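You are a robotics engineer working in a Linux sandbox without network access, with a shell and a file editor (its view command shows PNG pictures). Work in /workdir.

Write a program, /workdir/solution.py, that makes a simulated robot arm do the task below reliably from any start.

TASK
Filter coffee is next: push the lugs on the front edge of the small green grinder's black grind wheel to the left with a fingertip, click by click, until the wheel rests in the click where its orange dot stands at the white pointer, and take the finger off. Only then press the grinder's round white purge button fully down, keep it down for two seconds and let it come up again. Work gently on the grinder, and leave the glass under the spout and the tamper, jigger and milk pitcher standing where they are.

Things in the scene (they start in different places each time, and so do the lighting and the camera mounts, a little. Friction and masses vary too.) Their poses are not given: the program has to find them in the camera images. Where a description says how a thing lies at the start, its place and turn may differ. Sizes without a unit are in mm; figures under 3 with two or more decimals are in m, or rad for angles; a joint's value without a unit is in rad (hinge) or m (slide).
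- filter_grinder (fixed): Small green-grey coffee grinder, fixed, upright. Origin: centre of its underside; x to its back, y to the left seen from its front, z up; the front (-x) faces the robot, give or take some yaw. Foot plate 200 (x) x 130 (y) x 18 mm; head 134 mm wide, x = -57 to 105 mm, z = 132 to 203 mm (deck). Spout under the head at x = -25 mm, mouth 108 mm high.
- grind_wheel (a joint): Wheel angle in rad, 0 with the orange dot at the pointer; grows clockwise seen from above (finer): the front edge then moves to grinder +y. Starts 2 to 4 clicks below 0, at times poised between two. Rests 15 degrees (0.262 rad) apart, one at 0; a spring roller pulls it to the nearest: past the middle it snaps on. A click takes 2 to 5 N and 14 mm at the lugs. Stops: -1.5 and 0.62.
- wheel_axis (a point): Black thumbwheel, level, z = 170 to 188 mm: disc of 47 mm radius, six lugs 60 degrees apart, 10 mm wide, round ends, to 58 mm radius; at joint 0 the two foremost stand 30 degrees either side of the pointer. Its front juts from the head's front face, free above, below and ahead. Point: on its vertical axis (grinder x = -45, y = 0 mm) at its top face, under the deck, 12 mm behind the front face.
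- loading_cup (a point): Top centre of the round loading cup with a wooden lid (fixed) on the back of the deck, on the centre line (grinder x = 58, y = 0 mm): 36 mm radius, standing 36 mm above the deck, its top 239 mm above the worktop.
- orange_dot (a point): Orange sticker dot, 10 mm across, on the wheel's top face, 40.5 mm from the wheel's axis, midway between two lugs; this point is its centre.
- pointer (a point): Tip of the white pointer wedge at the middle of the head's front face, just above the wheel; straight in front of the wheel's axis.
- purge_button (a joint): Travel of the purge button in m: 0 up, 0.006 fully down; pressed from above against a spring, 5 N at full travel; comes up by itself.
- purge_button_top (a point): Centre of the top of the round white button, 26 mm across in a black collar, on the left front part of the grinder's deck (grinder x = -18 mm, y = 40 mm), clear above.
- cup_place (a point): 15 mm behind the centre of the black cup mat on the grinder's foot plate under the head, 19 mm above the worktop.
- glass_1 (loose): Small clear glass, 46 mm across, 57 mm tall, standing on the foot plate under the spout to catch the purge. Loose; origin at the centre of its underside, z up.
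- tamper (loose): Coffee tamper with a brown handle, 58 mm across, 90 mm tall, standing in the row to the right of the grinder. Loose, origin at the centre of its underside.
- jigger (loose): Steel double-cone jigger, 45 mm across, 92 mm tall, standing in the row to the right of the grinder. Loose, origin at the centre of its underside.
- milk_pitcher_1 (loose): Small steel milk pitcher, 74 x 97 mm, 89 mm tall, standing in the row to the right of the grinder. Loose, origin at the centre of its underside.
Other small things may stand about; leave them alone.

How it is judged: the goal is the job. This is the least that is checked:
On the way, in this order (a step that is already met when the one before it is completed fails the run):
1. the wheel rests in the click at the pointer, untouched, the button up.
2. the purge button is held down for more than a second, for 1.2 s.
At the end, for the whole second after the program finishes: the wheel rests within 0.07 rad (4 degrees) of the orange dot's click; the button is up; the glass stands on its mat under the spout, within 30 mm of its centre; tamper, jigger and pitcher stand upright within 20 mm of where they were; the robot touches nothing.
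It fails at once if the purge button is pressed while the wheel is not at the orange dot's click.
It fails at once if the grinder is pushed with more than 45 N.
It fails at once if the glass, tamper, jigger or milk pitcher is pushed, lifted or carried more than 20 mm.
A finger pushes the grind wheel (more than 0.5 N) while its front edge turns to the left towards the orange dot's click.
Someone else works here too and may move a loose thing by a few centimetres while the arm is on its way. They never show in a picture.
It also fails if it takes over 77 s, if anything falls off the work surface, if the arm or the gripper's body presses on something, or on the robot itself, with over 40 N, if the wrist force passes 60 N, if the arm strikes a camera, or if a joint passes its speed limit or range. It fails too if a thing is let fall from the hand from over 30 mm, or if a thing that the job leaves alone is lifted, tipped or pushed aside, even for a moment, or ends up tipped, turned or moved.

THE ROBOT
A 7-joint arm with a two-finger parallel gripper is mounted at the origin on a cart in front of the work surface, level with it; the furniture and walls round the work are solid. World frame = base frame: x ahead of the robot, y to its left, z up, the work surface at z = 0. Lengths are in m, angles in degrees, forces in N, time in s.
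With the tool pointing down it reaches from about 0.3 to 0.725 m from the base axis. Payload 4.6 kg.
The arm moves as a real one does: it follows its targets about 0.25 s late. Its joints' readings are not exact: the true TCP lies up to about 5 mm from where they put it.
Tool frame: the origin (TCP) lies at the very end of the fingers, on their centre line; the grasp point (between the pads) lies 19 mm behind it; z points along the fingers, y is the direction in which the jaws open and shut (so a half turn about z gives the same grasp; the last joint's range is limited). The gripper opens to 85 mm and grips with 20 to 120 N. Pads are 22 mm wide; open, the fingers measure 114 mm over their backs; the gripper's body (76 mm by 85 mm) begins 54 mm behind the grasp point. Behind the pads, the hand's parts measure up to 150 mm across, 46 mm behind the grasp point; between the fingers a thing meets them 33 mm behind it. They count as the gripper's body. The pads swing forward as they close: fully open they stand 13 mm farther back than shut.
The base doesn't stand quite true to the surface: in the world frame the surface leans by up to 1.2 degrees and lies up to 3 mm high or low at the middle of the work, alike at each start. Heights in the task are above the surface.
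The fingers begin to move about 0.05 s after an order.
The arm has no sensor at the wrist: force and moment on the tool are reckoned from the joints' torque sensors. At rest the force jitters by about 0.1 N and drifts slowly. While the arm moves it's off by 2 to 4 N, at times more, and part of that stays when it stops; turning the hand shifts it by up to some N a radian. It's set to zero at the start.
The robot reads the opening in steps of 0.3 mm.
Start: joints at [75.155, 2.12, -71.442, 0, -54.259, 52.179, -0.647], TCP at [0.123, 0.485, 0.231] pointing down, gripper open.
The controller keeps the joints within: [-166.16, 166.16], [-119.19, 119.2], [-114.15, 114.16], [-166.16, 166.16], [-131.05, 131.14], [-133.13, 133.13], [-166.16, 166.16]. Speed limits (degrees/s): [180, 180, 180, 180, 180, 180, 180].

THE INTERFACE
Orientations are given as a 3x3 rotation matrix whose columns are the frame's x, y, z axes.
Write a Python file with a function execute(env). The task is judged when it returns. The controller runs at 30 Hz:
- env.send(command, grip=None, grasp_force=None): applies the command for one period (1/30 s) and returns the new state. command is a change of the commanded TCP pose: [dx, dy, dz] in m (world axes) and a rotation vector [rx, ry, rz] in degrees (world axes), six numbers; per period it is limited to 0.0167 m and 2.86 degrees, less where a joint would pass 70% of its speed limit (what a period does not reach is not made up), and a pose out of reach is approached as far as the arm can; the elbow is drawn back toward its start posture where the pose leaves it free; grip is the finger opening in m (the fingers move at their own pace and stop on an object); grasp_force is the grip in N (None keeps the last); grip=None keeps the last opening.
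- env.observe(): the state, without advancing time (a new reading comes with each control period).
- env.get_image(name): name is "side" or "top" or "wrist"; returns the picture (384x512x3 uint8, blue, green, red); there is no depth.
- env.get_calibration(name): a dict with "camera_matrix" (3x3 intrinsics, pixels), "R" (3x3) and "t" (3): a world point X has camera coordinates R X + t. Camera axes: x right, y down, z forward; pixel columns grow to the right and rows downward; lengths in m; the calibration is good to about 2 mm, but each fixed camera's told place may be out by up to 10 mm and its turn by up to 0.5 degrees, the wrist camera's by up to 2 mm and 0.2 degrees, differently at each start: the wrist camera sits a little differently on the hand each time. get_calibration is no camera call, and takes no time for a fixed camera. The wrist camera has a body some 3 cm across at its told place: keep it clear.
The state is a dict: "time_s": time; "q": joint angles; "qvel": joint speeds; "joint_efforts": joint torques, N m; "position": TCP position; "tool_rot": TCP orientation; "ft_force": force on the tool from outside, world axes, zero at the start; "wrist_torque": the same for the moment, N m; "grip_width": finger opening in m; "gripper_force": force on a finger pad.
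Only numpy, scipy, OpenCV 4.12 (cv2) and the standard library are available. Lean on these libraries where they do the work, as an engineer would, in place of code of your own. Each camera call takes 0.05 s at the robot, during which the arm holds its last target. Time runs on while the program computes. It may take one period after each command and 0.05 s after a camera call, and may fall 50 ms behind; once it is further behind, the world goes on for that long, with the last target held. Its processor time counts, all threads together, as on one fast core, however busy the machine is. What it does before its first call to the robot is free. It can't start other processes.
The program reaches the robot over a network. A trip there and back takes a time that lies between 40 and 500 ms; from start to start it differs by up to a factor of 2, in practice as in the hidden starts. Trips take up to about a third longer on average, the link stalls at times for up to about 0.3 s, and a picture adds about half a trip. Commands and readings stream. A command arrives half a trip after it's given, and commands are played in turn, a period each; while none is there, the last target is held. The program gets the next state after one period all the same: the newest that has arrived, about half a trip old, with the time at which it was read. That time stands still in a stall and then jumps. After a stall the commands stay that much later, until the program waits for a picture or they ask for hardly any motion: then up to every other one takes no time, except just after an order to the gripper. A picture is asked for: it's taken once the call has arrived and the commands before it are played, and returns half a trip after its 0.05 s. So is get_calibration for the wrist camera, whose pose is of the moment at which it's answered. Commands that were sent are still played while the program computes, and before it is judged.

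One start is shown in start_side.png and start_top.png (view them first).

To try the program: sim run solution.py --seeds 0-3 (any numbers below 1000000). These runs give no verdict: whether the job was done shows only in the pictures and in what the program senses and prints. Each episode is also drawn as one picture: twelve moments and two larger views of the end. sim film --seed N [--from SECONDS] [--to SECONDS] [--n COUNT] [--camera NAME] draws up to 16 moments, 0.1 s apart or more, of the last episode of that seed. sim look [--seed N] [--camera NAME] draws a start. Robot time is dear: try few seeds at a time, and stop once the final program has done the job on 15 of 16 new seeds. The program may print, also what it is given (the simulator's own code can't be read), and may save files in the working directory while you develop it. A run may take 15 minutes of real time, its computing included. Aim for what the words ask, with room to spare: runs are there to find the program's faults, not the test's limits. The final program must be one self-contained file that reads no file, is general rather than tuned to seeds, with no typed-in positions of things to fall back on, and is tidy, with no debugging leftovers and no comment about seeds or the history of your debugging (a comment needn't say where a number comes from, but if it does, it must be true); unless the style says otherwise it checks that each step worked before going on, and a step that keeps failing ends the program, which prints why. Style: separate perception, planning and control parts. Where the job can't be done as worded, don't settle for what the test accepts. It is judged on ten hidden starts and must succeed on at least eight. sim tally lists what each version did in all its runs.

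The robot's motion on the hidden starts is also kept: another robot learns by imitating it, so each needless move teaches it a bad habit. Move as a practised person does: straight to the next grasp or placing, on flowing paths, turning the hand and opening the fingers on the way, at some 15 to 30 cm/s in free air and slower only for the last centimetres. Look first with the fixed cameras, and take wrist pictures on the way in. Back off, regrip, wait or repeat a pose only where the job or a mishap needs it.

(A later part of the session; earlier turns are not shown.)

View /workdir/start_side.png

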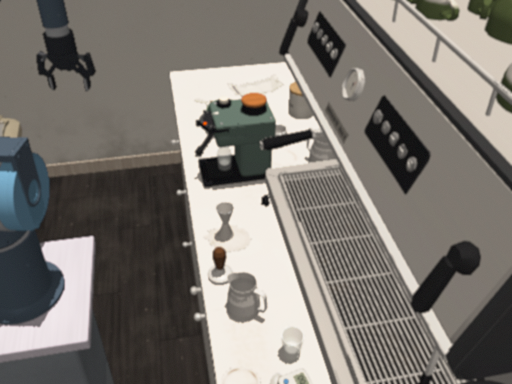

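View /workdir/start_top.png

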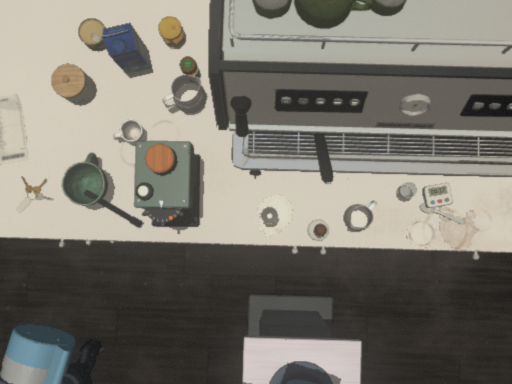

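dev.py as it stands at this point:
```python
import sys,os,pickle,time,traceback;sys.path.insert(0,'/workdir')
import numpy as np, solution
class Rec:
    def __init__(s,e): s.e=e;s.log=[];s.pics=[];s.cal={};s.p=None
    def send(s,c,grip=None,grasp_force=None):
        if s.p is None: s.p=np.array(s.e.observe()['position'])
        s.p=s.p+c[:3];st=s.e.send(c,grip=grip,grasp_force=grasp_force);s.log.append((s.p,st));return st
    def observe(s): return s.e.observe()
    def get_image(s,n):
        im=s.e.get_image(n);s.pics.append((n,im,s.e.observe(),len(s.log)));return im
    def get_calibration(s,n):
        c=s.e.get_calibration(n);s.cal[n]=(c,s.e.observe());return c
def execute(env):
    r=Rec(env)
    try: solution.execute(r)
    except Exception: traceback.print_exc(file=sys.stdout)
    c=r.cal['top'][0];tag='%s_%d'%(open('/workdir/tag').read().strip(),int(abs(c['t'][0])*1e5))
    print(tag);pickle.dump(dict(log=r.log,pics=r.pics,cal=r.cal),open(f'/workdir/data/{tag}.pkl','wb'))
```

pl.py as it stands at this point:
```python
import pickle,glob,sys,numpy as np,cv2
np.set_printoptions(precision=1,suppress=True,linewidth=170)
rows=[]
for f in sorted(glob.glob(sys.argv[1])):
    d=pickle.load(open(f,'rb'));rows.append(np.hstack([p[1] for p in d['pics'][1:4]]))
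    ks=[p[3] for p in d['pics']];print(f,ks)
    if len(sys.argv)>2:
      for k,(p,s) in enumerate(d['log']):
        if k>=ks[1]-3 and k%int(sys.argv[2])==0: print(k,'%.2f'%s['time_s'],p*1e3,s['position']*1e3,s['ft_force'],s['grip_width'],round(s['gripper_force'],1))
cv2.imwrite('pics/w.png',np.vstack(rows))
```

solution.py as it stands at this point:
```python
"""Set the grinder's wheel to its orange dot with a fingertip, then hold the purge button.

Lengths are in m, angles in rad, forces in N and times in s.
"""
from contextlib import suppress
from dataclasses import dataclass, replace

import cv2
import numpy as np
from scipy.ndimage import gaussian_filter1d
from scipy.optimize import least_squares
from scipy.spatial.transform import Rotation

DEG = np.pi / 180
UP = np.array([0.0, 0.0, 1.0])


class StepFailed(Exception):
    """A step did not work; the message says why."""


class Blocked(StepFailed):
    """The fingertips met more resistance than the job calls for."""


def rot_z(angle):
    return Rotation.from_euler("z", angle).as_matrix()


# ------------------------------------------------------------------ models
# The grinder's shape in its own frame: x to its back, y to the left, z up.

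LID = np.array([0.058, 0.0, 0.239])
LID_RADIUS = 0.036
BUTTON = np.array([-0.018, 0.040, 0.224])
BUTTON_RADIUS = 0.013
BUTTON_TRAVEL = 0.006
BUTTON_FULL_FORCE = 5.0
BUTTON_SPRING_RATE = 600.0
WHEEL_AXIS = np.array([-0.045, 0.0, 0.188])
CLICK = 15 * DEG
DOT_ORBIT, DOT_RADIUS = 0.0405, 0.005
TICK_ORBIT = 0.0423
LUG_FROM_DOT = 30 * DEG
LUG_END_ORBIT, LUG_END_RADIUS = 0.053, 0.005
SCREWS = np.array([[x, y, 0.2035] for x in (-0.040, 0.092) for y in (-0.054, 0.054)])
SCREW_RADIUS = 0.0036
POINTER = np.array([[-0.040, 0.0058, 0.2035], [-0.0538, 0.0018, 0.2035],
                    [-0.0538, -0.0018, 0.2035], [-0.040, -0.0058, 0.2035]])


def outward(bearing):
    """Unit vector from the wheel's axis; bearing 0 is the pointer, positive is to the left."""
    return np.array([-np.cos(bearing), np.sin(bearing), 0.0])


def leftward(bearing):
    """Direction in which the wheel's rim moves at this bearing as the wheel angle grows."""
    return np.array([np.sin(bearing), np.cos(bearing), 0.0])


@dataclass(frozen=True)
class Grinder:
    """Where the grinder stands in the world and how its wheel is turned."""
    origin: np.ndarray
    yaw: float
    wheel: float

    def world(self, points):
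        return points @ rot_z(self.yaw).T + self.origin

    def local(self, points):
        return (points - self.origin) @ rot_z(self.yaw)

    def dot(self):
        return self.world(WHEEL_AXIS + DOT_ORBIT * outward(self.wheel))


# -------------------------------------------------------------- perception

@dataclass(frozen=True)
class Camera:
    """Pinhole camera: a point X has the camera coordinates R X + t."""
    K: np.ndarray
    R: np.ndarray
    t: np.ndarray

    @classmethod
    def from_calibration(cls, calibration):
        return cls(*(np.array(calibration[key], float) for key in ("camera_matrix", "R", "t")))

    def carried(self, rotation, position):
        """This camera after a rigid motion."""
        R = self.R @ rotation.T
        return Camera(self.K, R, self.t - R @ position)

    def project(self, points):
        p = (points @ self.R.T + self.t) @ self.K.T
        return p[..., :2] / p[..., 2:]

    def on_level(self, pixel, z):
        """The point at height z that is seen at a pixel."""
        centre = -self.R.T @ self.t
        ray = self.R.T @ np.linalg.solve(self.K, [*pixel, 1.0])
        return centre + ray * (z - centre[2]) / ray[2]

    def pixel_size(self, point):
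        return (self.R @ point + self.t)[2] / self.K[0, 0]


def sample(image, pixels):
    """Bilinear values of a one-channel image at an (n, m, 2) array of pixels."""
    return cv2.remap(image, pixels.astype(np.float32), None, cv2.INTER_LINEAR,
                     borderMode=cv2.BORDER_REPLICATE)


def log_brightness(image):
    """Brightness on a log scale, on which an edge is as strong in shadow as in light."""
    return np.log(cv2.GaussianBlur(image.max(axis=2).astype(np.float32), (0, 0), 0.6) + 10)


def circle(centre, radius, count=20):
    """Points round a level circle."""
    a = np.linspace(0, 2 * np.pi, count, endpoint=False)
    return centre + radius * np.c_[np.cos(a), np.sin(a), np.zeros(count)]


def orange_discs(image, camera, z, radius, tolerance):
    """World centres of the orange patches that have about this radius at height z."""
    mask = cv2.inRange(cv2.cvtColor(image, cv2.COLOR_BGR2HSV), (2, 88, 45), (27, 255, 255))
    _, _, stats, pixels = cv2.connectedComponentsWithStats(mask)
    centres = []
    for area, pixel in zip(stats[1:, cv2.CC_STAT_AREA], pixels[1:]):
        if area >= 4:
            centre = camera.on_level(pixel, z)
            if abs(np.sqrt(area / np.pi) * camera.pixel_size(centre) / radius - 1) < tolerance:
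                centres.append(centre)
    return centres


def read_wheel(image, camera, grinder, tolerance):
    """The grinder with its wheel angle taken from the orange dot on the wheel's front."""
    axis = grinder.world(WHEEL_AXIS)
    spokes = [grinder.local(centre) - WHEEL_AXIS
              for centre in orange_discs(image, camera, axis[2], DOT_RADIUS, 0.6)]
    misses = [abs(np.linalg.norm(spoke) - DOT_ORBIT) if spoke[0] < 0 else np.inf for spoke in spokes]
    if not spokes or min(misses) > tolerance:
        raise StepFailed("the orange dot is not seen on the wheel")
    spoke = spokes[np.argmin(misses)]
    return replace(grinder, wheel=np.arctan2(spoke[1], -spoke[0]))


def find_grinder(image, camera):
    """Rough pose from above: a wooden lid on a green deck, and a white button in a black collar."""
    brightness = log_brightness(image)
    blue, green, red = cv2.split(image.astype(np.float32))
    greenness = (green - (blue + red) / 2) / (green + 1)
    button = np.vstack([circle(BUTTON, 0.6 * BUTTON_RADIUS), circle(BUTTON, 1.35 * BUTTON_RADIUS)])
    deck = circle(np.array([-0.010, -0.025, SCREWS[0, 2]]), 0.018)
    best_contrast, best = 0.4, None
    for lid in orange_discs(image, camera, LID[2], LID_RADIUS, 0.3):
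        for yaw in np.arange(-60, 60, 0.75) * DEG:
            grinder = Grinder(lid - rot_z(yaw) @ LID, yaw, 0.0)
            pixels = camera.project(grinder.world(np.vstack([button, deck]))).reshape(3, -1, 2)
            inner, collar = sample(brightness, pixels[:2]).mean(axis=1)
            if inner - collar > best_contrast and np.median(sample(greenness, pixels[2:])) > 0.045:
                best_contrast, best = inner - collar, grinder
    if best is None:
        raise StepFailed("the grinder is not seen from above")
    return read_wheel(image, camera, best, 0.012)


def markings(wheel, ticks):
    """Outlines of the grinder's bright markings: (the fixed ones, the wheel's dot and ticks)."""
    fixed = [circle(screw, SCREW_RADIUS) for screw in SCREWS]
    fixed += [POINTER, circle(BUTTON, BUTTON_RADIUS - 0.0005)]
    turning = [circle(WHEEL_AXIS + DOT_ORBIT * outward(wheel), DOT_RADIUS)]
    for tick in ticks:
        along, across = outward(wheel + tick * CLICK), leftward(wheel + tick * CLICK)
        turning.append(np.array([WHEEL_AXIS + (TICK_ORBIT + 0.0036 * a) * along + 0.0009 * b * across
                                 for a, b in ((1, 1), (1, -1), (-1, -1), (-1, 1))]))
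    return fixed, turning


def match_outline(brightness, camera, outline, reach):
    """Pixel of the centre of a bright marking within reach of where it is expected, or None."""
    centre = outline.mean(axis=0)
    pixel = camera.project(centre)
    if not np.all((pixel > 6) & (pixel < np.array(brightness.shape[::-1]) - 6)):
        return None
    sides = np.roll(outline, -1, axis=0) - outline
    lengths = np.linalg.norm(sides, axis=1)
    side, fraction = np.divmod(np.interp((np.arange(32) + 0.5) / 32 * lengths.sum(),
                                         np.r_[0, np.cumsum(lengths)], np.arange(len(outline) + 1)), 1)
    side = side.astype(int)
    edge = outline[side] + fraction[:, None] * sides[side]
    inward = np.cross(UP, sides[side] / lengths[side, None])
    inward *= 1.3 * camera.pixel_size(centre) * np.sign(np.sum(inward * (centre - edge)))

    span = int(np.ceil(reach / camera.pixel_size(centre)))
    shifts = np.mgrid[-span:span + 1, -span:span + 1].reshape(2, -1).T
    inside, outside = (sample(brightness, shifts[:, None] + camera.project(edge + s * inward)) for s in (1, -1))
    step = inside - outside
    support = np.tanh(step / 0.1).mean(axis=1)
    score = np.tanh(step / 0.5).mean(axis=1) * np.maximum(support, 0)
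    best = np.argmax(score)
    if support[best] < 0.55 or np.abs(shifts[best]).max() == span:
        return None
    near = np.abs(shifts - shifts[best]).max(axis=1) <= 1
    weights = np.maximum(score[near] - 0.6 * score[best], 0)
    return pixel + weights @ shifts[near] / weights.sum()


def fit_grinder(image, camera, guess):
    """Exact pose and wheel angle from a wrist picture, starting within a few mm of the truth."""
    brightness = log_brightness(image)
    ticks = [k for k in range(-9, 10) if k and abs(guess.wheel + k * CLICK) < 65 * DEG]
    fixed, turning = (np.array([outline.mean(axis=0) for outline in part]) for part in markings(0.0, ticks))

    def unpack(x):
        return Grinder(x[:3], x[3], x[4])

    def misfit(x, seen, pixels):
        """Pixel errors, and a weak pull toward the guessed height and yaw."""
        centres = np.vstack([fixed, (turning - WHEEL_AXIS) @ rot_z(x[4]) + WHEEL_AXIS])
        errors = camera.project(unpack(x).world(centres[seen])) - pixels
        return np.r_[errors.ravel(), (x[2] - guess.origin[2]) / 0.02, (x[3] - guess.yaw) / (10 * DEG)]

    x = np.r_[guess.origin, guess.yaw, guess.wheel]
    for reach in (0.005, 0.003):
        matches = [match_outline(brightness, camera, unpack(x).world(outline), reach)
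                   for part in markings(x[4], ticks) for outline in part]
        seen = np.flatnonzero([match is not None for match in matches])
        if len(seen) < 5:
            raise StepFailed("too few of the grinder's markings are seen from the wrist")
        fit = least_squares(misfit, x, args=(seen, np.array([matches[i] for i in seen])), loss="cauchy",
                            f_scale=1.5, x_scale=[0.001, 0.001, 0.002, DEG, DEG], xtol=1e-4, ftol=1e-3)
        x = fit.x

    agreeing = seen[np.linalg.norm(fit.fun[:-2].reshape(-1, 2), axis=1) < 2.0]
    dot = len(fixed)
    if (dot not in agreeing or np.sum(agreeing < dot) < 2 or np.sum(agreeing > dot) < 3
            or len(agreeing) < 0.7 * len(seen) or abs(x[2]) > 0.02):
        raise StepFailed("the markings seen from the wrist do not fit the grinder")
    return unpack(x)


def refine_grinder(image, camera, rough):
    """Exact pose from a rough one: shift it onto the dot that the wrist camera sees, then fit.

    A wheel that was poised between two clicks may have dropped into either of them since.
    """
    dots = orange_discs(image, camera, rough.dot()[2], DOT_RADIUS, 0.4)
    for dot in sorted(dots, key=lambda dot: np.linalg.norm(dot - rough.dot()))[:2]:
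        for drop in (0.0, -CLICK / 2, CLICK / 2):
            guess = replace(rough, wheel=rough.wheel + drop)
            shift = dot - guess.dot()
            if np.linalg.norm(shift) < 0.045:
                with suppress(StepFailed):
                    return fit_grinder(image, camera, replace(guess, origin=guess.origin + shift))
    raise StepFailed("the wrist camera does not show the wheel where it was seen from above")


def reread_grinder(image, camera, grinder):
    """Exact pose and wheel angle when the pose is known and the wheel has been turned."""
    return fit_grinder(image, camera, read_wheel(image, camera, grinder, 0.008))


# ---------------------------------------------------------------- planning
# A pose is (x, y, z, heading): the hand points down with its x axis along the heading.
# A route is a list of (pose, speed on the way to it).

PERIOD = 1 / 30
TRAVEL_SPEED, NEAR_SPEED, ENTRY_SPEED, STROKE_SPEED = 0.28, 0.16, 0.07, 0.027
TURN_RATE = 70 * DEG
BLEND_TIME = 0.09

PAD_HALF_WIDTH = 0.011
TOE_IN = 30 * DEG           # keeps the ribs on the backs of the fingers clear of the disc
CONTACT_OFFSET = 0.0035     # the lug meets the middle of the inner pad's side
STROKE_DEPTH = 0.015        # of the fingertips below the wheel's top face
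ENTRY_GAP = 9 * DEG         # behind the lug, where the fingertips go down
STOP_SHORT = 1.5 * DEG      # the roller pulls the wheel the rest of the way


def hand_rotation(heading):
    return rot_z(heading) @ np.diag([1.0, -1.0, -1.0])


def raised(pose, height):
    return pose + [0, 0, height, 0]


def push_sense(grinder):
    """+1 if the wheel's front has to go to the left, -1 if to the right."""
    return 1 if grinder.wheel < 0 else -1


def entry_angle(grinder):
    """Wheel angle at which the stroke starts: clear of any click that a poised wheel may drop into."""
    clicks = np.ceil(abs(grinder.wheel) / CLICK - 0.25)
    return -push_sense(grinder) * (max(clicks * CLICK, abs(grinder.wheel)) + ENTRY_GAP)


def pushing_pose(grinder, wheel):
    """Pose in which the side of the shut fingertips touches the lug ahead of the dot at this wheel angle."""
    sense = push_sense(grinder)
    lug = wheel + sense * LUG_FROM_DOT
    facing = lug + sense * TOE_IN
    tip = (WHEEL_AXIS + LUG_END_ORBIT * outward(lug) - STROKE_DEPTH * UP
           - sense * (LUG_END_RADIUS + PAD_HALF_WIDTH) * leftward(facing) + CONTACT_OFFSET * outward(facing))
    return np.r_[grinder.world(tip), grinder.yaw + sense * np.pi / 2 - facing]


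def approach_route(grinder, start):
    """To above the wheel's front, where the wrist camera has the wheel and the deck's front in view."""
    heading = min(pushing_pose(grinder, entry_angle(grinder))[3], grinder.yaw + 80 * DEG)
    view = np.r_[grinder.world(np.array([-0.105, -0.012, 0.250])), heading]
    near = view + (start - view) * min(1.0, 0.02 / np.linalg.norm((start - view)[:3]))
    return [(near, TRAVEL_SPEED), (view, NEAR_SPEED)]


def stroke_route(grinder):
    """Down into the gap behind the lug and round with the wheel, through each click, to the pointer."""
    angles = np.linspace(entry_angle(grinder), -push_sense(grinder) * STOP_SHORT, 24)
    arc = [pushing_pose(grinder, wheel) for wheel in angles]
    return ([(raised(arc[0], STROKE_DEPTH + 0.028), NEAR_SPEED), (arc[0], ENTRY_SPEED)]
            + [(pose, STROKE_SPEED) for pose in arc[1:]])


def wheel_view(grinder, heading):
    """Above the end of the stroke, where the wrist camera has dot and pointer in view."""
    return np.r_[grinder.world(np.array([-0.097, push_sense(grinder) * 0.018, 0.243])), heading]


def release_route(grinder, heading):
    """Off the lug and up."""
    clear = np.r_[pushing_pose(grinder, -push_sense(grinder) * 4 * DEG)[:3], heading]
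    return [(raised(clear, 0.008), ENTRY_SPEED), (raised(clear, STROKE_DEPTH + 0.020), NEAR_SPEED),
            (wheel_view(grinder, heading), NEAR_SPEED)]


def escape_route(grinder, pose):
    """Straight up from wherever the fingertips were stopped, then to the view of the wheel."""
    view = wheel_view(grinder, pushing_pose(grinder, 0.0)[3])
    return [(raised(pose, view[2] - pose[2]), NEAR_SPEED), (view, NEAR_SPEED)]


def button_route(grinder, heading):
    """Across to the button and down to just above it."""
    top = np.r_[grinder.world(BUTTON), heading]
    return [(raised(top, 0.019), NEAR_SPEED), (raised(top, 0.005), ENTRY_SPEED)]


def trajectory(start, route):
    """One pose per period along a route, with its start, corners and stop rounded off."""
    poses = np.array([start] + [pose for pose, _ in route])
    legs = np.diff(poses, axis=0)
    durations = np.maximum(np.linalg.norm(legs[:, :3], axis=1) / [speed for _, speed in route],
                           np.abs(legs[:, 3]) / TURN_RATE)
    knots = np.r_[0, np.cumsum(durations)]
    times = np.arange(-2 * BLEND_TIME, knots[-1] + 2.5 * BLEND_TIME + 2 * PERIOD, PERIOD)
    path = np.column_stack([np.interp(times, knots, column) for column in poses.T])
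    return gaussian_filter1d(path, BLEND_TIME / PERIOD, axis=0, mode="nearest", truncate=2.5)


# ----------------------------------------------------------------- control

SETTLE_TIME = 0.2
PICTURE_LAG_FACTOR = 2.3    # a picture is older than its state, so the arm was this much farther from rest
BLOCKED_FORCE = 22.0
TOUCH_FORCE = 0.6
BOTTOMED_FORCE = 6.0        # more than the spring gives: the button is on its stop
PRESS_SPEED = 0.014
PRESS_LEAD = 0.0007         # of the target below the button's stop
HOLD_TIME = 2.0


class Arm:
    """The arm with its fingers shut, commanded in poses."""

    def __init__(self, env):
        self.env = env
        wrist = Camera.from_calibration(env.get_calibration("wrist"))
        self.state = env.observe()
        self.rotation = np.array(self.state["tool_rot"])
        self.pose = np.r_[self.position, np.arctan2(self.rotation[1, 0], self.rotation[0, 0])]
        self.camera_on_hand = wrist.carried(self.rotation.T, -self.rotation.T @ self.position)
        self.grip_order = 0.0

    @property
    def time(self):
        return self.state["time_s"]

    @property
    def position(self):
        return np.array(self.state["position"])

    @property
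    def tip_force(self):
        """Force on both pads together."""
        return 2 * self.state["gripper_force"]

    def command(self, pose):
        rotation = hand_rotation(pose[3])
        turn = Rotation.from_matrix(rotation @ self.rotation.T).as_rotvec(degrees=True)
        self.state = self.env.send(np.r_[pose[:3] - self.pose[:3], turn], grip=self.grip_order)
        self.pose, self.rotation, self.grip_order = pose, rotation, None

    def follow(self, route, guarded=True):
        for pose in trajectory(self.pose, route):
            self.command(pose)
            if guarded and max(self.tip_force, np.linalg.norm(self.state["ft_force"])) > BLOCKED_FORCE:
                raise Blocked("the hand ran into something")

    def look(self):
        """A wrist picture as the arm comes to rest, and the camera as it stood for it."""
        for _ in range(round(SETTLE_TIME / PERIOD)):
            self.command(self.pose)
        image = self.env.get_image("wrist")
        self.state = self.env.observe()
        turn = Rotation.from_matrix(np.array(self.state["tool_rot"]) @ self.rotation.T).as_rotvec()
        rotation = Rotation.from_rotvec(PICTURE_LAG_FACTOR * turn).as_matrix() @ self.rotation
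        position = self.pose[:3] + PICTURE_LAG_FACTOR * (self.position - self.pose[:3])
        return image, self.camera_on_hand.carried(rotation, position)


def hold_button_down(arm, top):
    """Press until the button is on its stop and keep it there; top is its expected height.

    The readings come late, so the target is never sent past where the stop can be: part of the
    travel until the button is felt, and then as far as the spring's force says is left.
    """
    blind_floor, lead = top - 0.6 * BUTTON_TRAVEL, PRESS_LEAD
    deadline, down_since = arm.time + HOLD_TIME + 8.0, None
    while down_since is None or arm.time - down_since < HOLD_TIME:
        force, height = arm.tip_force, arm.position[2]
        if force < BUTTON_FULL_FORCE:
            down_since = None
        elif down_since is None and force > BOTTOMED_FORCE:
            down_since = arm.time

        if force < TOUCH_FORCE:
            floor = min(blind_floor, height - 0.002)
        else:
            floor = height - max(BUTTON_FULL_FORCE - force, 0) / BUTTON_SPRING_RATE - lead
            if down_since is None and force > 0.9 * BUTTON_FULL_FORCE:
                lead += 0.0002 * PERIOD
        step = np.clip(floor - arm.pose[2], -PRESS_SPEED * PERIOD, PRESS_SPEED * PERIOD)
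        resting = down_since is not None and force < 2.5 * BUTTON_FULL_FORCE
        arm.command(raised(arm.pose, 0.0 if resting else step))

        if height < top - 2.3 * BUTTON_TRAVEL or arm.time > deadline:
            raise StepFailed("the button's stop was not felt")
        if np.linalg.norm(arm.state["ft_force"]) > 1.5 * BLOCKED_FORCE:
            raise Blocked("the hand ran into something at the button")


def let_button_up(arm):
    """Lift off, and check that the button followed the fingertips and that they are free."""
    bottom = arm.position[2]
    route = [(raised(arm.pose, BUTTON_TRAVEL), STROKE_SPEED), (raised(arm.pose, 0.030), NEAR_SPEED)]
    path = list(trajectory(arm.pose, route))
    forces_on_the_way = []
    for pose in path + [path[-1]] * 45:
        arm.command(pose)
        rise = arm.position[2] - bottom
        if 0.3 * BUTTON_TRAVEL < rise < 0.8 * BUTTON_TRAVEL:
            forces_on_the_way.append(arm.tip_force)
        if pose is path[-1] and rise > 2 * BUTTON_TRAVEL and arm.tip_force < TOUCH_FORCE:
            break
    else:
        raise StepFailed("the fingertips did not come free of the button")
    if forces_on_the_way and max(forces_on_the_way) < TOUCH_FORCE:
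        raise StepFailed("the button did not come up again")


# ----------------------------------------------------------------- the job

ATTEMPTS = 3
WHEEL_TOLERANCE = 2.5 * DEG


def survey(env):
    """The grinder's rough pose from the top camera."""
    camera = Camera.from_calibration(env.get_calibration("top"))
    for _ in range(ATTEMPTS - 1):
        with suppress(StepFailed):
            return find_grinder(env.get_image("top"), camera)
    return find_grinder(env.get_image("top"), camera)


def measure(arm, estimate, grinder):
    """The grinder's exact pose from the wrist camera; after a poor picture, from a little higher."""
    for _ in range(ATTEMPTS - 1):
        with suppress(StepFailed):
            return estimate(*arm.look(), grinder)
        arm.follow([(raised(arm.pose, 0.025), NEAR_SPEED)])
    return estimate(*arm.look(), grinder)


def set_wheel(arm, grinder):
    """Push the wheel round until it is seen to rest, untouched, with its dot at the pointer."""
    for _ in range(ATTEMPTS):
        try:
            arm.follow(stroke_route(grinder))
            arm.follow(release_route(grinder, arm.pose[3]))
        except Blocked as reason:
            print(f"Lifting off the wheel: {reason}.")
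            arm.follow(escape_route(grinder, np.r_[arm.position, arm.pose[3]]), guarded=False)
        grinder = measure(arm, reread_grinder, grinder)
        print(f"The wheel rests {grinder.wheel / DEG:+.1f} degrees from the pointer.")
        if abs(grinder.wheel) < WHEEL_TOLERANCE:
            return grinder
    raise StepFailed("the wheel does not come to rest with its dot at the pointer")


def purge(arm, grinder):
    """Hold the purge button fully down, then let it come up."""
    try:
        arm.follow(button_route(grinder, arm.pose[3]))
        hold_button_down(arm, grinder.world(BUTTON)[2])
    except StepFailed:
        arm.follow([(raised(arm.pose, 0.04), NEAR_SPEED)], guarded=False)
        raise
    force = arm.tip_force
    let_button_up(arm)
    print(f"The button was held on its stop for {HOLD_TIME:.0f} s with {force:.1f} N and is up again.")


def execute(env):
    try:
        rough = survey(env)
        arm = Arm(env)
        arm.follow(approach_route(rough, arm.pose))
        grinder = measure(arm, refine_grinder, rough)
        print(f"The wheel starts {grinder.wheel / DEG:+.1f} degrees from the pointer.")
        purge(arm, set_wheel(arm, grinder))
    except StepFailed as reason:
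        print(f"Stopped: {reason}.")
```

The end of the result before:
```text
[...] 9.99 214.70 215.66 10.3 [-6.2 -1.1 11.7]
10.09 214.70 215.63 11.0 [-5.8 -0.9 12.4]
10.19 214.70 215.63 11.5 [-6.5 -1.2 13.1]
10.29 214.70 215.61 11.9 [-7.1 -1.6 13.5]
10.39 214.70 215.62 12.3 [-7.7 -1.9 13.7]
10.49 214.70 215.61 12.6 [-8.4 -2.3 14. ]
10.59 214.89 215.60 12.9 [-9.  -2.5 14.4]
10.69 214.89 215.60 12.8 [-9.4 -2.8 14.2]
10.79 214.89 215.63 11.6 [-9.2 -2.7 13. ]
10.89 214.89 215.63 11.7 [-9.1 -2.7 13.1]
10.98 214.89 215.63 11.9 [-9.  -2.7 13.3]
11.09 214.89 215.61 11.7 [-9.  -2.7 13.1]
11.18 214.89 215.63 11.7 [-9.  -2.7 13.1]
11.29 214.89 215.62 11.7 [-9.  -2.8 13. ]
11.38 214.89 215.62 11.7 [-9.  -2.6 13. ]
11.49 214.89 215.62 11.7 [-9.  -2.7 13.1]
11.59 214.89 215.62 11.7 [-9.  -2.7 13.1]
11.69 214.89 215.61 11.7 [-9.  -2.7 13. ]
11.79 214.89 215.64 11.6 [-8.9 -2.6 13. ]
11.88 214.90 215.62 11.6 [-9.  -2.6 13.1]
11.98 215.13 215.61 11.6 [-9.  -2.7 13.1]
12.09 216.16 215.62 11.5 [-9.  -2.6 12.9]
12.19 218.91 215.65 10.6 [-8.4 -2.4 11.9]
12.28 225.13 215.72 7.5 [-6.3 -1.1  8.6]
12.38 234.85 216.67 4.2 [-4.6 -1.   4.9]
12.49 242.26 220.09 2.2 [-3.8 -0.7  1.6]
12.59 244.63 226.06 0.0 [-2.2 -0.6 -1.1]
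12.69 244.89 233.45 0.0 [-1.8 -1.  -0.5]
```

```bash
cd /workdir; python3 - <<'E'
s=open('solution.py').read()
def rep(a,b):
    global s
    assert s.count(a)==1,a
    s=s.replace(a,b)
rep("STOP_SHORT = 1.5 * DEG ","STOP_SHORT = 0.7 * DEG ")
rep("PRESS_LEAD = 0.0007 ","PRESS_LEAD = 0.0004 ")
rep("HOLD_TIME = 2.0\n","HOLD_TIME = 2.0\nRELEASE_LAG = 0.2           # the button stays down at least this long after the order to lift\n")
rep("arm.time - down_since < HOLD_TIME:","arm.time - down_since < HOLD_TIME - RELEASE_LAG:")
rep("""    path = list(trajectory(arm.pose, route))
    forces_on_the_way = []
    for pose in path + [path[-1]] * 45:
        arm.command(pose)
""","""    path = trajectory(arm.pose, route)
    forces_on_the_way = []
    for step in range(len(path) + round(1.5 / PERIOD)):
        arm.command(path[min(step, len(path) - 1)])
""")
rep("if pose is path[-1] and rise","if step >= len(path) - 1 and rise")
open('solution.py','w').write(s)
E
cat > stress.py <<'E'
import pickle,glob,sys,time,cv2,numpy as np,solution as S
rng=np.random.default_rng(0);n=fail=0;E=[];T=[]
for f in sorted(sum([glob.glob(a) for a in sys.argv[1:]],[])):
    d=pickle.load(open(f,'rb'))
    g0=S.find_grinder(d['pics'][0][1],S.Camera.from_calibration(d['cal']['top'][0]))
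    c,st=d['cal']['wrist'];m=S.Camera.from_calibration(c).carried(st['tool_rot'].T,-st['tool_rot'].T@st['position'])
    _,im,st,k=d['pics'][1];cam=m.carried(st['tool_rot'],st['position']);g=S.refine_grinder(im,cam,g0)
    _,im2,st,k=d['pics'][2];cam2=m.carried(st['tool_rot'],st['position']);g2=S.reread_grinder(im2,cam2,g)
    for i in range(40):
        gain=rng.uniform(.5,1.35)*rng.uniform(.9,1.1,3)
        deg=lambda im:np.clip(im*gain+rng.normal(0,3,im.shape),0,255).astype(np.uint8)
        t=time.process_time();n+=1
        try:
            if i%2:
                r=S.Grinder(g.origin+rng.uniform(-1,1,3)*[.018,.018,.006],g.yaw+rng.uniform(-3,3)*S.DEG,g.wheel+rng.uniform(-9,9)*S.DEG);I=deg(im);t=time.process_time();h=S.refine_grinder(I,cam,r);ref=g
            else:
                r=S.Grinder(g2.origin+rng.uniform(-1,1,3)*[.003,.003,.002],g2.yaw+rng.uniform(-1,1)*S.DEG,g.wheel);I=deg(im2);t=time.process_time();h=S.reread_grinder(I,cam2,r);ref=g2
            E.append(np.abs(np.r_[(h.origin-ref.origin)*1e3,np.degrees([h.yaw-ref.yaw,h.wheel-ref.wheel])]))
        except S.StepFailed as e: fail+=1;print(f,i%2,gain.round(2),e)
        T.append(time.process_time()-t)
print(n,fail,np.max(E,0).round(2),np.percentile(E,95,axis=0).round(2),np.mean(T),np.max(T))
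E
python3 stress.py 'data/a_*' 'data/b_*'
cat > dev_over.py <<'E'
import sys;sys.path.insert(0,'/workdir')
import dev,solution as S
def execute(env):
    orig=S.stroke_route;n=[0];keep=S.STOP_SHORT
    def sr(g):
        S.STOP_SHORT=[-14*S.DEG,15*S.DEG,keep][min(n[0],2)];n[0]+=1
        r=orig(g);S.STOP_SHORT=keep;return r
    S.stroke_route=sr
    rr=S.release_route
    def rel(g,h):
        k=n[0]
        if k>2: return rr(g,h)
        import numpy as np
        c=np.r_[S.pushing_pose(g,[10,19][k-1]*S.DEG)[:3],h]
        return [(S.raised(c,.008),.07),(S.raised(c,.035),.16),(S.wheel_view(g,h),.16)]
    S.release_route=rel
    dev.execute(env)
E
echo o > tag; sim run dev_over.py --seeds 44; python3 pl.py 'data/o_*'
```

```text
240 0 [0.14 0.74 0.76 0.65 0.55] [0.07 0.18 0.41 0.13 0.13] 0.028161102454166694 0.06597619000000021
seed 44: ran (23.31 s)
  peaks (forces smoothed over 0.04 s; joint_speed as a share of its limit): {'wrist_N': 10.03, 'joint_speed': 0.38}
  printed:
    The wheel starts -38.3 degrees from the pointer.
    The wheel rests +14.8 degrees from the pointer.
    The wheel rests +14.9 degrees from the pointer.
    The wheel rests +0.0 degrees from the pointer.
    The button was held on its stop for 2 s with 8.9 N and is up again.
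    o_12663
seed 44 drawn, picture: /workdir/pics/film_16_44.png
1 run
data/o_12663.pkl [0, 64, 228, 339, 444]
```

```bash
cd /workdir; sed -n 1,215p solution.py; python3 -m pyflakes solution.py 2>&1 | head; sim run solution.py --seeds 1000-1007
```

```text
"""Set the grinder's wheel to its orange dot with a fingertip, then hold the purge button.

Lengths are in m, angles in rad, forces in N and times in s.
"""
from contextlib import suppress
from dataclasses import dataclass, replace

import cv2
import numpy as np
from scipy.ndimage import gaussian_filter1d
from scipy.optimize import least_squares
from scipy.spatial.transform import Rotation

DEG = np.pi / 180
UP = np.array([0.0, 0.0, 1.0])


class StepFailed(Exception):
    """A step did not work; the message says why."""


class Blocked(StepFailed):
    """The fingertips met more resistance than the job calls for."""


def rot_z(angle):
    return Rotation.from_euler("z", angle).as_matrix()


# ------------------------------------------------------------------ models
# The grinder's shape in its own frame: x to its back, y to the left, z up.

LID = np.array([0.058, 0.0, 0.239])
LID_RADIUS = 0.036
BUTTON = np.array([-0.018, 0.040, 0.224])
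BUTTON_RADIUS = 0.013
BUTTON_TRAVEL = 0.006
BUTTON_FULL_FORCE = 5.0
BUTTON_SPRING_RATE = 600.0
WHEEL_AXIS = np.array([-0.045, 0.0, 0.188])
CLICK = 15 * DEG
DOT_ORBIT, DOT_RADIUS = 0.0405, 0.005
TICK_ORBIT = 0.0423
LUG_FROM_DOT = 30 * DEG
LUG_END_ORBIT, LUG_END_RADIUS = 0.053, 0.005
SCREWS = np.array([[x, y, 0.2035] for x in (-0.040, 0.092) for y in (-0.054, 0.054)])
SCREW_RADIUS = 0.0036
POINTER = np.array([[-0.040, 0.0058, 0.2035], [-0.0538, 0.0018, 0.2035],
                    [-0.0538, -0.0018, 0.2035], [-0.040, -0.0058, 0.2035]])


def outward(bearing):
    """Unit vector from the wheel's axis; bearing 0 is the pointer, positive is to the left."""
    return np.array([-np.cos(bearing), np.sin(bearing), 0.0])


def leftward(bearing):
    """Direction in which the wheel's rim moves at this bearing as the wheel angle grows."""
    return np.array([np.sin(bearing), np.cos(bearing), 0.0])


@dataclass(frozen=True)
class Grinder:
    """Where the grinder stands in the world and how its wheel is turned."""
    origin: np.ndarray
    yaw: float
    wheel: float

    def world(self, points):
        return points @ rot_z(self.yaw).T + self.origin

    def local(self, points):
        return (points - self.origin) @ rot_z(self.yaw)

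    def dot(self):
        return self.world(WHEEL_AXIS + DOT_ORBIT * outward(self.wheel))


# -------------------------------------------------------------- perception

@dataclass(frozen=True)
class Camera:
    """Pinhole camera: a point X has the camera coordinates R X + t."""
    K: np.ndarray
    R: np.ndarray
    t: np.ndarray

    @classmethod
    def from_calibration(cls, calibration):
        return cls(*(np.array(calibration[key], float) for key in ("camera_matrix", "R", "t")))

    def carried(self, rotation, position):
        """This camera after a rigid motion."""
        R = self.R @ rotation.T
        return Camera(self.K, R, self.t - R @ position)

    def project(self, points):
        p = (points @ self.R.T + self.t) @ self.K.T
        return p[..., :2] / p[..., 2:]

    def on_level(self, pixel, z):
        """The point at height z that is seen at a pixel."""
        centre = -self.R.T @ self.t
        ray = self.R.T @ np.linalg.solve(self.K, [*pixel, 1.0])
        return centre + ray * (z - centre[2]) / ray[2]

    def pixel_size(self, point):
        return (self.R @ point + self.t)[2] / self.K[0, 0]


def sample(image, pixels):
    """Bilinear values of a one-channel image at an (n, m, 2) array of pixels."""
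    return cv2.remap(image, pixels.astype(np.float32), None, cv2.INTER_LINEAR,
                     borderMode=cv2.BORDER_REPLICATE)


def log_brightness(image):
    """Brightness on a log scale, on which an edge is as strong in shadow as in light."""
    return np.log(cv2.GaussianBlur(image.max(axis=2).astype(np.float32), (0, 0), 0.6) + 10)


def circle(centre, radius, count=20):
    """Points round a level circle."""
    a = np.linspace(0, 2 * np.pi, count, endpoint=False)
    return centre + radius * np.c_[np.cos(a), np.sin(a), np.zeros(count)]


def orange_discs(image, camera, z, radius, tolerance):
    """World centres of the orange patches that have about this radius at height z."""
    mask = cv2.inRange(cv2.cvtColor(image, cv2.COLOR_BGR2HSV), (2, 88, 45), (27, 255, 255))
    _, _, stats, pixels = cv2.connectedComponentsWithStats(mask)
    centres = []
    for area, pixel in zip(stats[1:, cv2.CC_STAT_AREA], pixels[1:]):
        if area >= 4:
            centre = camera.on_level(pixel, z)
            if abs(np.sqrt(area / np.pi) * camera.pixel_size(centre) / radius - 1) < tolerance:
                centres.append(centre)
    return centres


def read_wheel(image, camera, grinder, tolerance):
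    """The grinder with its wheel angle taken from the orange dot on the wheel's front."""
    axis = grinder.world(WHEEL_AXIS)
    spokes = [grinder.local(centre) - WHEEL_AXIS
              for centre in orange_discs(image, camera, axis[2], DOT_RADIUS, 0.6)]
    misses = [abs(np.linalg.norm(spoke) - DOT_ORBIT) if spoke[0] < 0 else np.inf for spoke in spokes]
    if not spokes or min(misses) > tolerance:
        raise StepFailed("the orange dot is not seen on the wheel")
    spoke = spokes[np.argmin(misses)]
    return replace(grinder, wheel=np.arctan2(spoke[1], -spoke[0]))


def find_grinder(image, camera):
    """Rough pose from above: a wooden lid on a green deck, and a white button in a black collar."""
    brightness = log_brightness(image)
    blue, green, red = cv2.split(image.astype(np.float32))
    greenness = (green - (blue + red) / 2) / (green + 1)
    button = np.vstack([circle(BUTTON, 0.6 * BUTTON_RADIUS), circle(BUTTON, 1.35 * BUTTON_RADIUS)])
    deck = circle(np.array([-0.010, -0.025, SCREWS[0, 2]]), 0.018)
    best_contrast, best = 0.4, None
    for lid in orange_discs(image, camera, LID[2], LID_RADIUS, 0.3):
        for yaw in np.arange(-60, 60, 0.75) * DEG:
            grinder = Grinder(lid - rot_z(yaw) @ LID, yaw, 0.0)
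            pixels = camera.project(grinder.world(np.vstack([button, deck]))).reshape(3, -1, 2)
            inner, collar = sample(brightness, pixels[:2]).mean(axis=1)
            if inner - collar > best_contrast and np.median(sample(greenness, pixels[2:])) > 0.045:
                best_contrast, best = inner - collar, grinder
    if best is None:
        raise StepFailed("the grinder is not seen from above")
    return read_wheel(image, camera, best, 0.012)


def markings(wheel, ticks):
    """Outlines of the grinder's bright markings: (the fixed ones, the wheel's dot and ticks)."""
    fixed = [circle(screw, SCREW_RADIUS) for screw in SCREWS]
    fixed += [POINTER, circle(BUTTON, BUTTON_RADIUS - 0.0005)]
    turning = [circle(WHEEL_AXIS + DOT_ORBIT * outward(wheel), DOT_RADIUS)]
    for tick in ticks:
        along, across = outward(wheel + tick * CLICK), leftward(wheel + tick * CLICK)
        turning.append(np.array([WHEEL_AXIS + (TICK_ORBIT + 0.0036 * a) * along + 0.0009 * b * across
                                 for a, b in ((1, 1), (1, -1), (-1, -1), (-1, 1))]))
    return fixed, turning


def match_outline(brightness, camera, outline, reach):
    """Pixel of the centre of a bright marking within reach of where it is expected, or None."""
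    centre = outline.mean(axis=0)
    pixel = camera.project(centre)
    if not np.all((pixel > 6) & (pixel < np.array(brightness.shape[::-1]) - 6)):
        return None
    sides = np.roll(outline, -1, axis=0) - outline
    lengths = np.linalg.norm(sides, axis=1)
    side, fraction = np.divmod(np.interp((np.arange(32) + 0.5) / 32 * lengths.sum(),
                                         np.r_[0, np.cumsum(lengths)], np.arange(len(outline) + 1)), 1)
    side = side.astype(int)
    edge = outline[side] + fraction[:, None] * sides[side]
    inward = np.cross(UP, sides[side] / lengths[side, None])
    inward *= 1.3 * camera.pixel_size(centre) * np.sign(np.sum(inward * (centre - edge)))

    span = int(np.ceil(reach / camera.pixel_size(centre)))
    shifts = np.mgrid[-span:span + 1, -span:span + 1].reshape(2, -1).T
    inside, outside = (sample(brightness, shifts[:, None] + camera.project(edge + s * inward)) for s in (1, -1))
    step = inside - outside
    support = np.tanh(step / 0.1).mean(axis=1)
    score = np.tanh(step / 0.5).mean(axis=1) * np.maximum(support, 0)
    best = np.argmax(score)
    if support[best] < 0.55 or np.abs(shifts[best]).max() == span:
        return None
    near = np.abs(shifts - shifts[best]).max(axis=1) <= 1
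    weights = np.maximum(score[near] - 0.6 * score[best], 0)
    return pixel + weights @ shifts[near] / weights.sum()


def fit_grinder(image, camera, guess):
    """Exact pose and wheel angle from a wrist picture, starting within a few mm of the truth."""
seed 1000: ran (14.32 s)
  peaks (forces smoothed over 0.04 s; joint_speed as a share of its limit): {'wrist_N': 13.81, 'joint_speed': 0.17}
  printed:
    The wheel starts -45.6 degrees from the pointer.
    The wheel rests -0.4 degrees from the pointer.
    The button was held on its stop for 2 s with 11.4 N and is up again.
seed 1001: ran (14.99 s)
  peaks (forces smoothed over 0.04 s; joint_speed as a share of its limit): {'wrist_N': 11.61, 'joint_speed': 0.28}
  printed:
    The wheel starts -60.4 degrees from the pointer.
    The wheel rests -0.3 degrees from the pointer.
    The button was held on its stop for 2 s with 10.9 N and is up again.
seed 1002: ran (13.61 s)
  peaks (forces smoothed over 0.04 s; joint_speed as a share of its limit): {'wrist_N': 12.82, 'joint_speed': 0.18}
  printed:
    The wheel starts -30.4 degrees from the pointer.
    The wheel rests -0.4 degrees from the pointer.
    The button was held on its stop for 2 s with 11.1 N and is up again.
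seed 1003: ran (13.18 s)
  peaks (forces smoothed over 0.04 s; joint_speed as a share of its limit): {'wrist_N': 11.41, 'joint_speed': 0.19}
  printed:
    The wheel starts -30.4 degrees from the pointer.
    The wheel rests -0.2 degrees from the pointer.
    The button was held on its stop for 2 s with 10.7 N and is up again.
seed 1004: ran (15.03 s)
  peaks (forces smoothed over 0.04 s; joint_speed as a share of its limit): {'wrist_N': 10.86, 'joint_speed': 0.3}
  printed:
    The wheel starts -60.3 degrees from the pointer.
    The wheel rests -0.3 degrees from the pointer.
    The button was held on its stop for 2 s with 8.8 N and is up again.
seed 1005: ran (13.13 s)
  peaks (forces smoothed over 0.04 s; joint_speed as a share of its limit): {'wrist_N': 13.02, 'joint_speed': 0.2}
  printed:
    The wheel starts -30.4 degrees from the pointer.
    The wheel rests -0.6 degrees from the pointer.
    The button was held on its stop for 2 s with 11.2 N and is up again.
seed 1006: ran (13.82 s)
  peaks (forces smoothed over 0.04 s; joint_speed as a share of its limit): {'wrist_N': 12.88, 'joint_speed': 0.18}
  printed:
    The wheel starts -38.5 degrees from the pointer.
    The wheel rests -0.3 degrees from the pointer.
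    The button was held on its stop for 2 s with 11.4 N and is up again.
seed 1007: ran (14.39 s)
  peaks (forces smoothed over 0.04 s; joint_speed as a share of its limit): {'wrist_N': 14.24, 'joint_speed': 0.17}
  printed:
    The wheel starts -45.4 degrees from the pointer.
    The wheel rests -0.3 degrees from the pointer.
    The button was held on its stop for 2 s with 11.6 N and is up again.
seed 1000 drawn, picture: /workdir/pics/film_24_1000.png
seed 1001 drawn, picture: /workdir/pics/film_24_1001.png
seed 1002 drawn, picture: /workdir/pics/film_24_1002.png
seed 1003 drawn, picture: /workdir/pics/film_24_1003.png
seed 1004 drawn, picture: /workdir/pics/film_24_1004.png
seed 1005 drawn, picture: /workdir/pics/film_24_1005.png
seed 1006 drawn, picture: /workdir/pics/film_24_1006.png
seed 1007 drawn, picture: /workdir/pics/film_24_1007.png
8 run
```

```bash
cd /workdir; sim run solution.py --seeds 1008-1015 | grep -v drawn; sim film --seed 1004 --from 3.0 --to 13.8 --n 16 --camera wrist; sim tally; python3 - <<'E'
import cv2,glob,numpy as np
T=[cv2.resize(cv2.imread(glob.glob(f'pics/film_*_{s}.png')[0])[np.r_[0:225],:][:,:300],(300,225)) for s in range(1000,1016)]
E=[cv2.imread(glob.glob(f'pics/film_*_{s}.png')[0])[450:675,900:] for s in range(1000,1016)]
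P=[cv2.resize(np.hstack([a[40:215,100:210],b[40:215,100:210]]),None,fx=2,fy=2,interpolation=cv2.INTER_CUBIC) for a,b in zip(T,E)]
cv2.imwrite('pics/w.png',np.vstack([np.hstack(P[i:i+4]) for i in range(0,16,4)]))
E
```

```text
seed 1008: ran (14.72 s)
  peaks (forces smoothed over 0.04 s; joint_speed as a share of its limit): {'wrist_N': 9.39, 'joint_speed': 0.29}
  printed:
    The wheel starts -60.5 degrees from the pointer.
    The wheel rests -0.4 degrees from the pointer.
    The button was held on its stop for 2 s with 8.8 N and is up again.
seed 1009: ran (14.76 s)
  peaks (forces smoothed over 0.04 s; joint_speed as a share of its limit): {'wrist_N': 10.59, 'joint_speed': 0.28}
  printed:
    The wheel starts -60.4 degrees from the pointer.
    The wheel rests -0.4 degrees from the pointer.
    The button was held on its stop for 2 s with 8.9 N and is up again.
seed 1010: ran (14.52 s)
  peaks (forces smoothed over 0.04 s; joint_speed as a share of its limit): {'wrist_N': 13.57, 'joint_speed': 0.28}
  printed:
    The wheel starts -60.5 degrees from the pointer.
    The wheel rests -0.3 degrees from the pointer.
    The button was held on its stop for 2 s with 11.7 N and is up again.
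seed 1011: ran (13.25 s)
  peaks (forces smoothed over 0.04 s; joint_speed as a share of its limit): {'wrist_N': 13.52, 'joint_speed': 0.17}
  printed:
    The wheel starts -30.4 degrees from the pointer.
    The wheel rests -0.2 degrees from the pointer.
    The button was held on its stop for 2 s with 11.0 N and is up again.
seed 1012: ran (13.7 s)
  peaks (forces smoothed over 0.04 s; joint_speed as a share of its limit): {'wrist_N': 13.99, 'joint_speed': 0.23}
  printed:
    The wheel starts -30.2 degrees from the pointer.
    The wheel rests -0.5 degrees from the pointer.
    The button was held on its stop for 2 s with 11.8 N and is up again.
seed 1013: ran (13.64 s)
  peaks (forces smoothed over 0.04 s; joint_speed as a share of its limit): {'wrist_N': 13.86, 'joint_speed': 0.18}
  printed:
    The wheel starts -30.5 degrees from the pointer.
    The wheel rests -0.2 degrees from the pointer.
    The button was held on its stop for 2 s with 11.5 N and is up again.
seed 1014: ran (14.42 s)
  peaks (forces smoothed over 0.04 s; joint_speed as a share of its limit): {'wrist_N': 10.81, 'joint_speed': 0.28}
  printed:
    The wheel starts -45.4 degrees from the pointer.
    The wheel rests -0.3 degrees from the pointer.
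    The button was held on its stop for 2 s with 9.0 N and is up again.
seed 1015: ran (14.66 s)
  peaks (forces smoothed over 0.04 s; joint_speed as a share of its limit): {'wrist_N': 14.06, 'joint_speed': 0.28}
  printed:
    The wheel starts -52.7 degrees from the pointer.
    The wheel rests -0.3 degrees from the pointer.
    The button was held on its stop for 2 s with 11.6 N and is up again.
8 run
picture: /workdir/pics/part_1_1004.png
version 1, probe.py: 6 runs, on seeds 0-5; peak wrist force 0 N, highest fall 0 mm, largest shift of a thing to be left alone 0 mm
version 2, exp1.py: 3 runs, on seeds 1-3; peak wrist force 0 N, highest fall 0 mm, largest shift of a thing to be left alone 0 mm
version 3, dev.py: 6 runs, on seeds 2-3,19,22,28; peak wrist force 26 N, highest fall 0 mm, largest shift of a thing to be left alone 0 mm
version 4, dev_over.py: 1 runs, on seeds 44; peak wrist force 10 N, highest fall 0 mm, largest shift of a thing to be left alone 0 mm
version 5, solution.py as it stands: 16 runs, on seeds 1000-1015; peak wrist force 14 N, highest fall 0 mm, largest shift of a thing to be left alone 0 mm
```

View /workdir/pics/part_1_1004.png

View /workdir/pics/w.png

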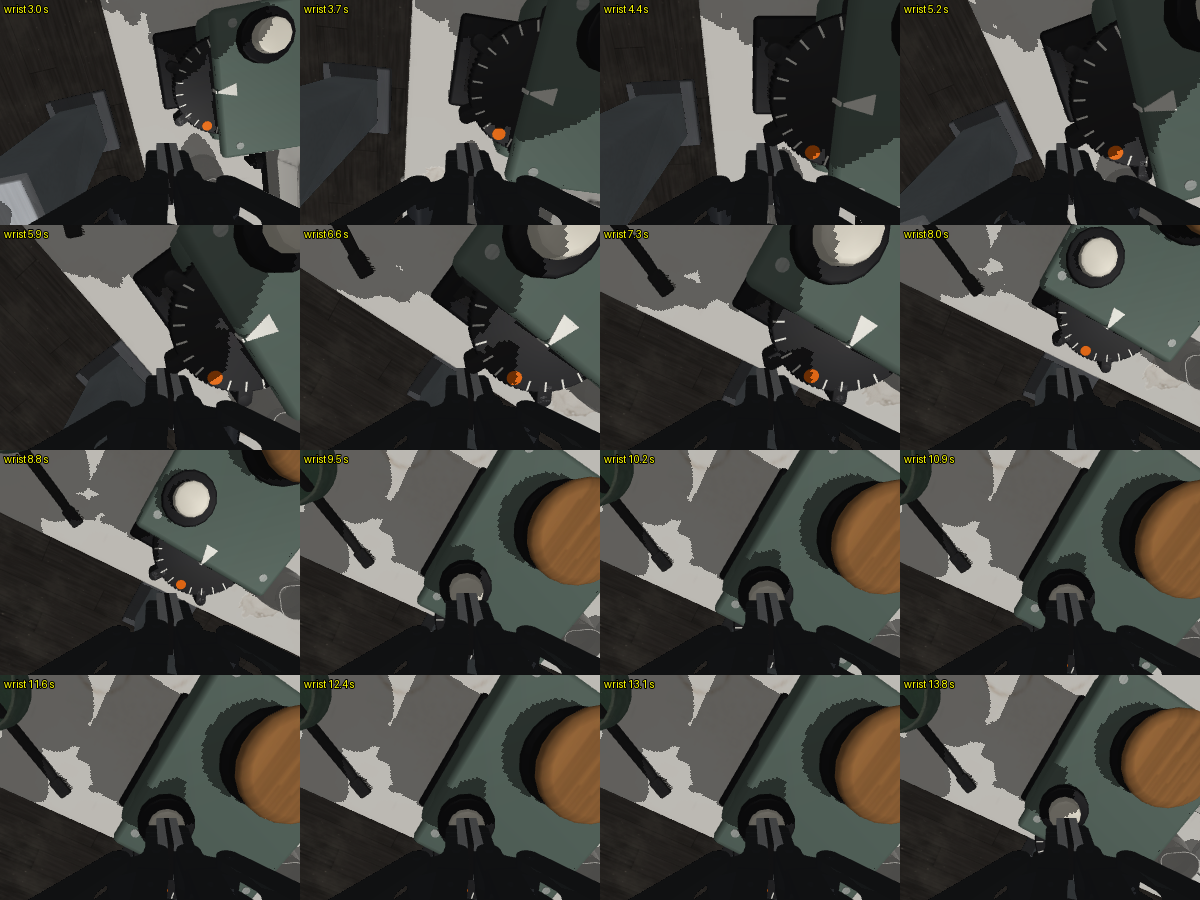

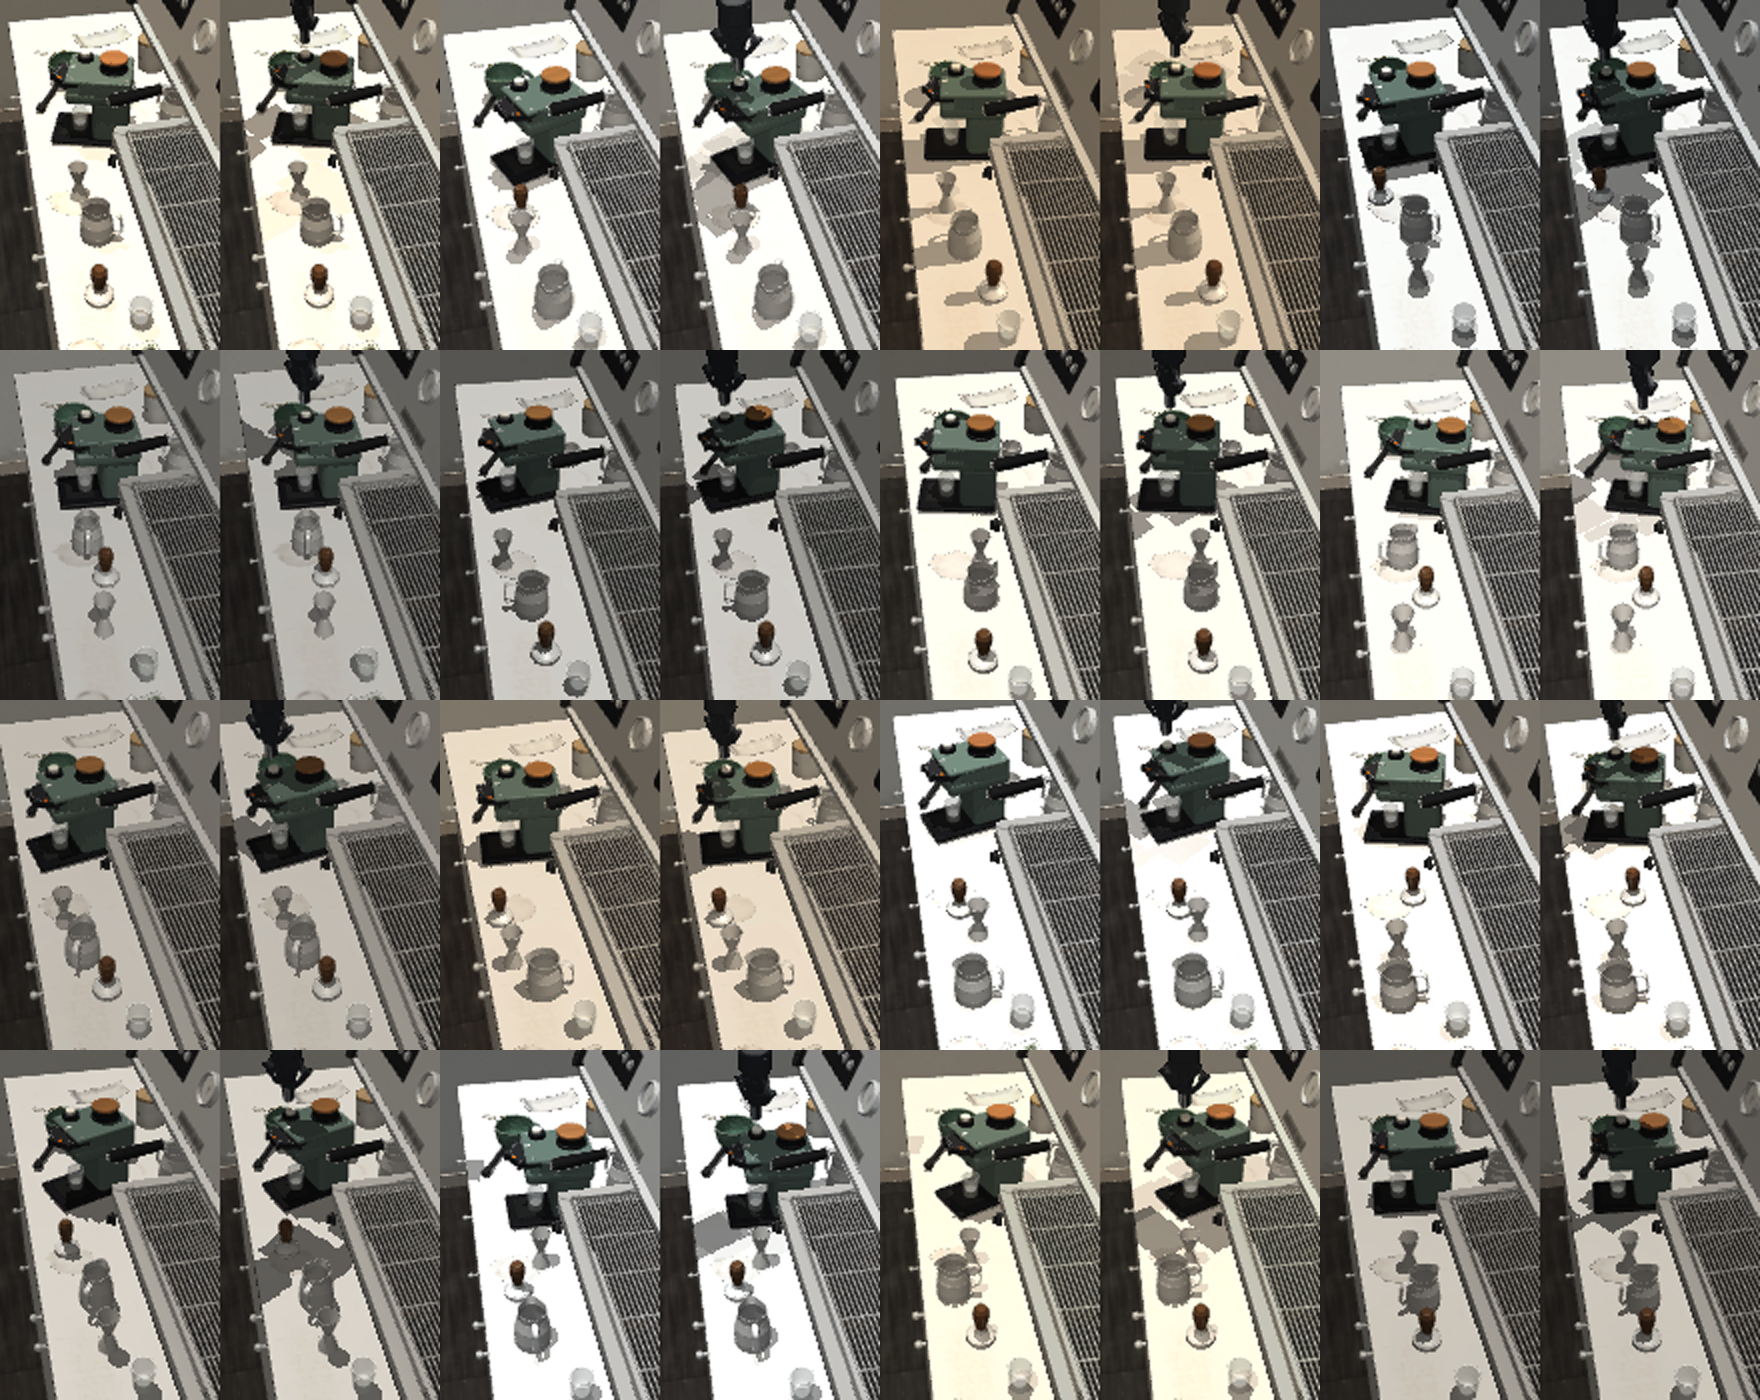

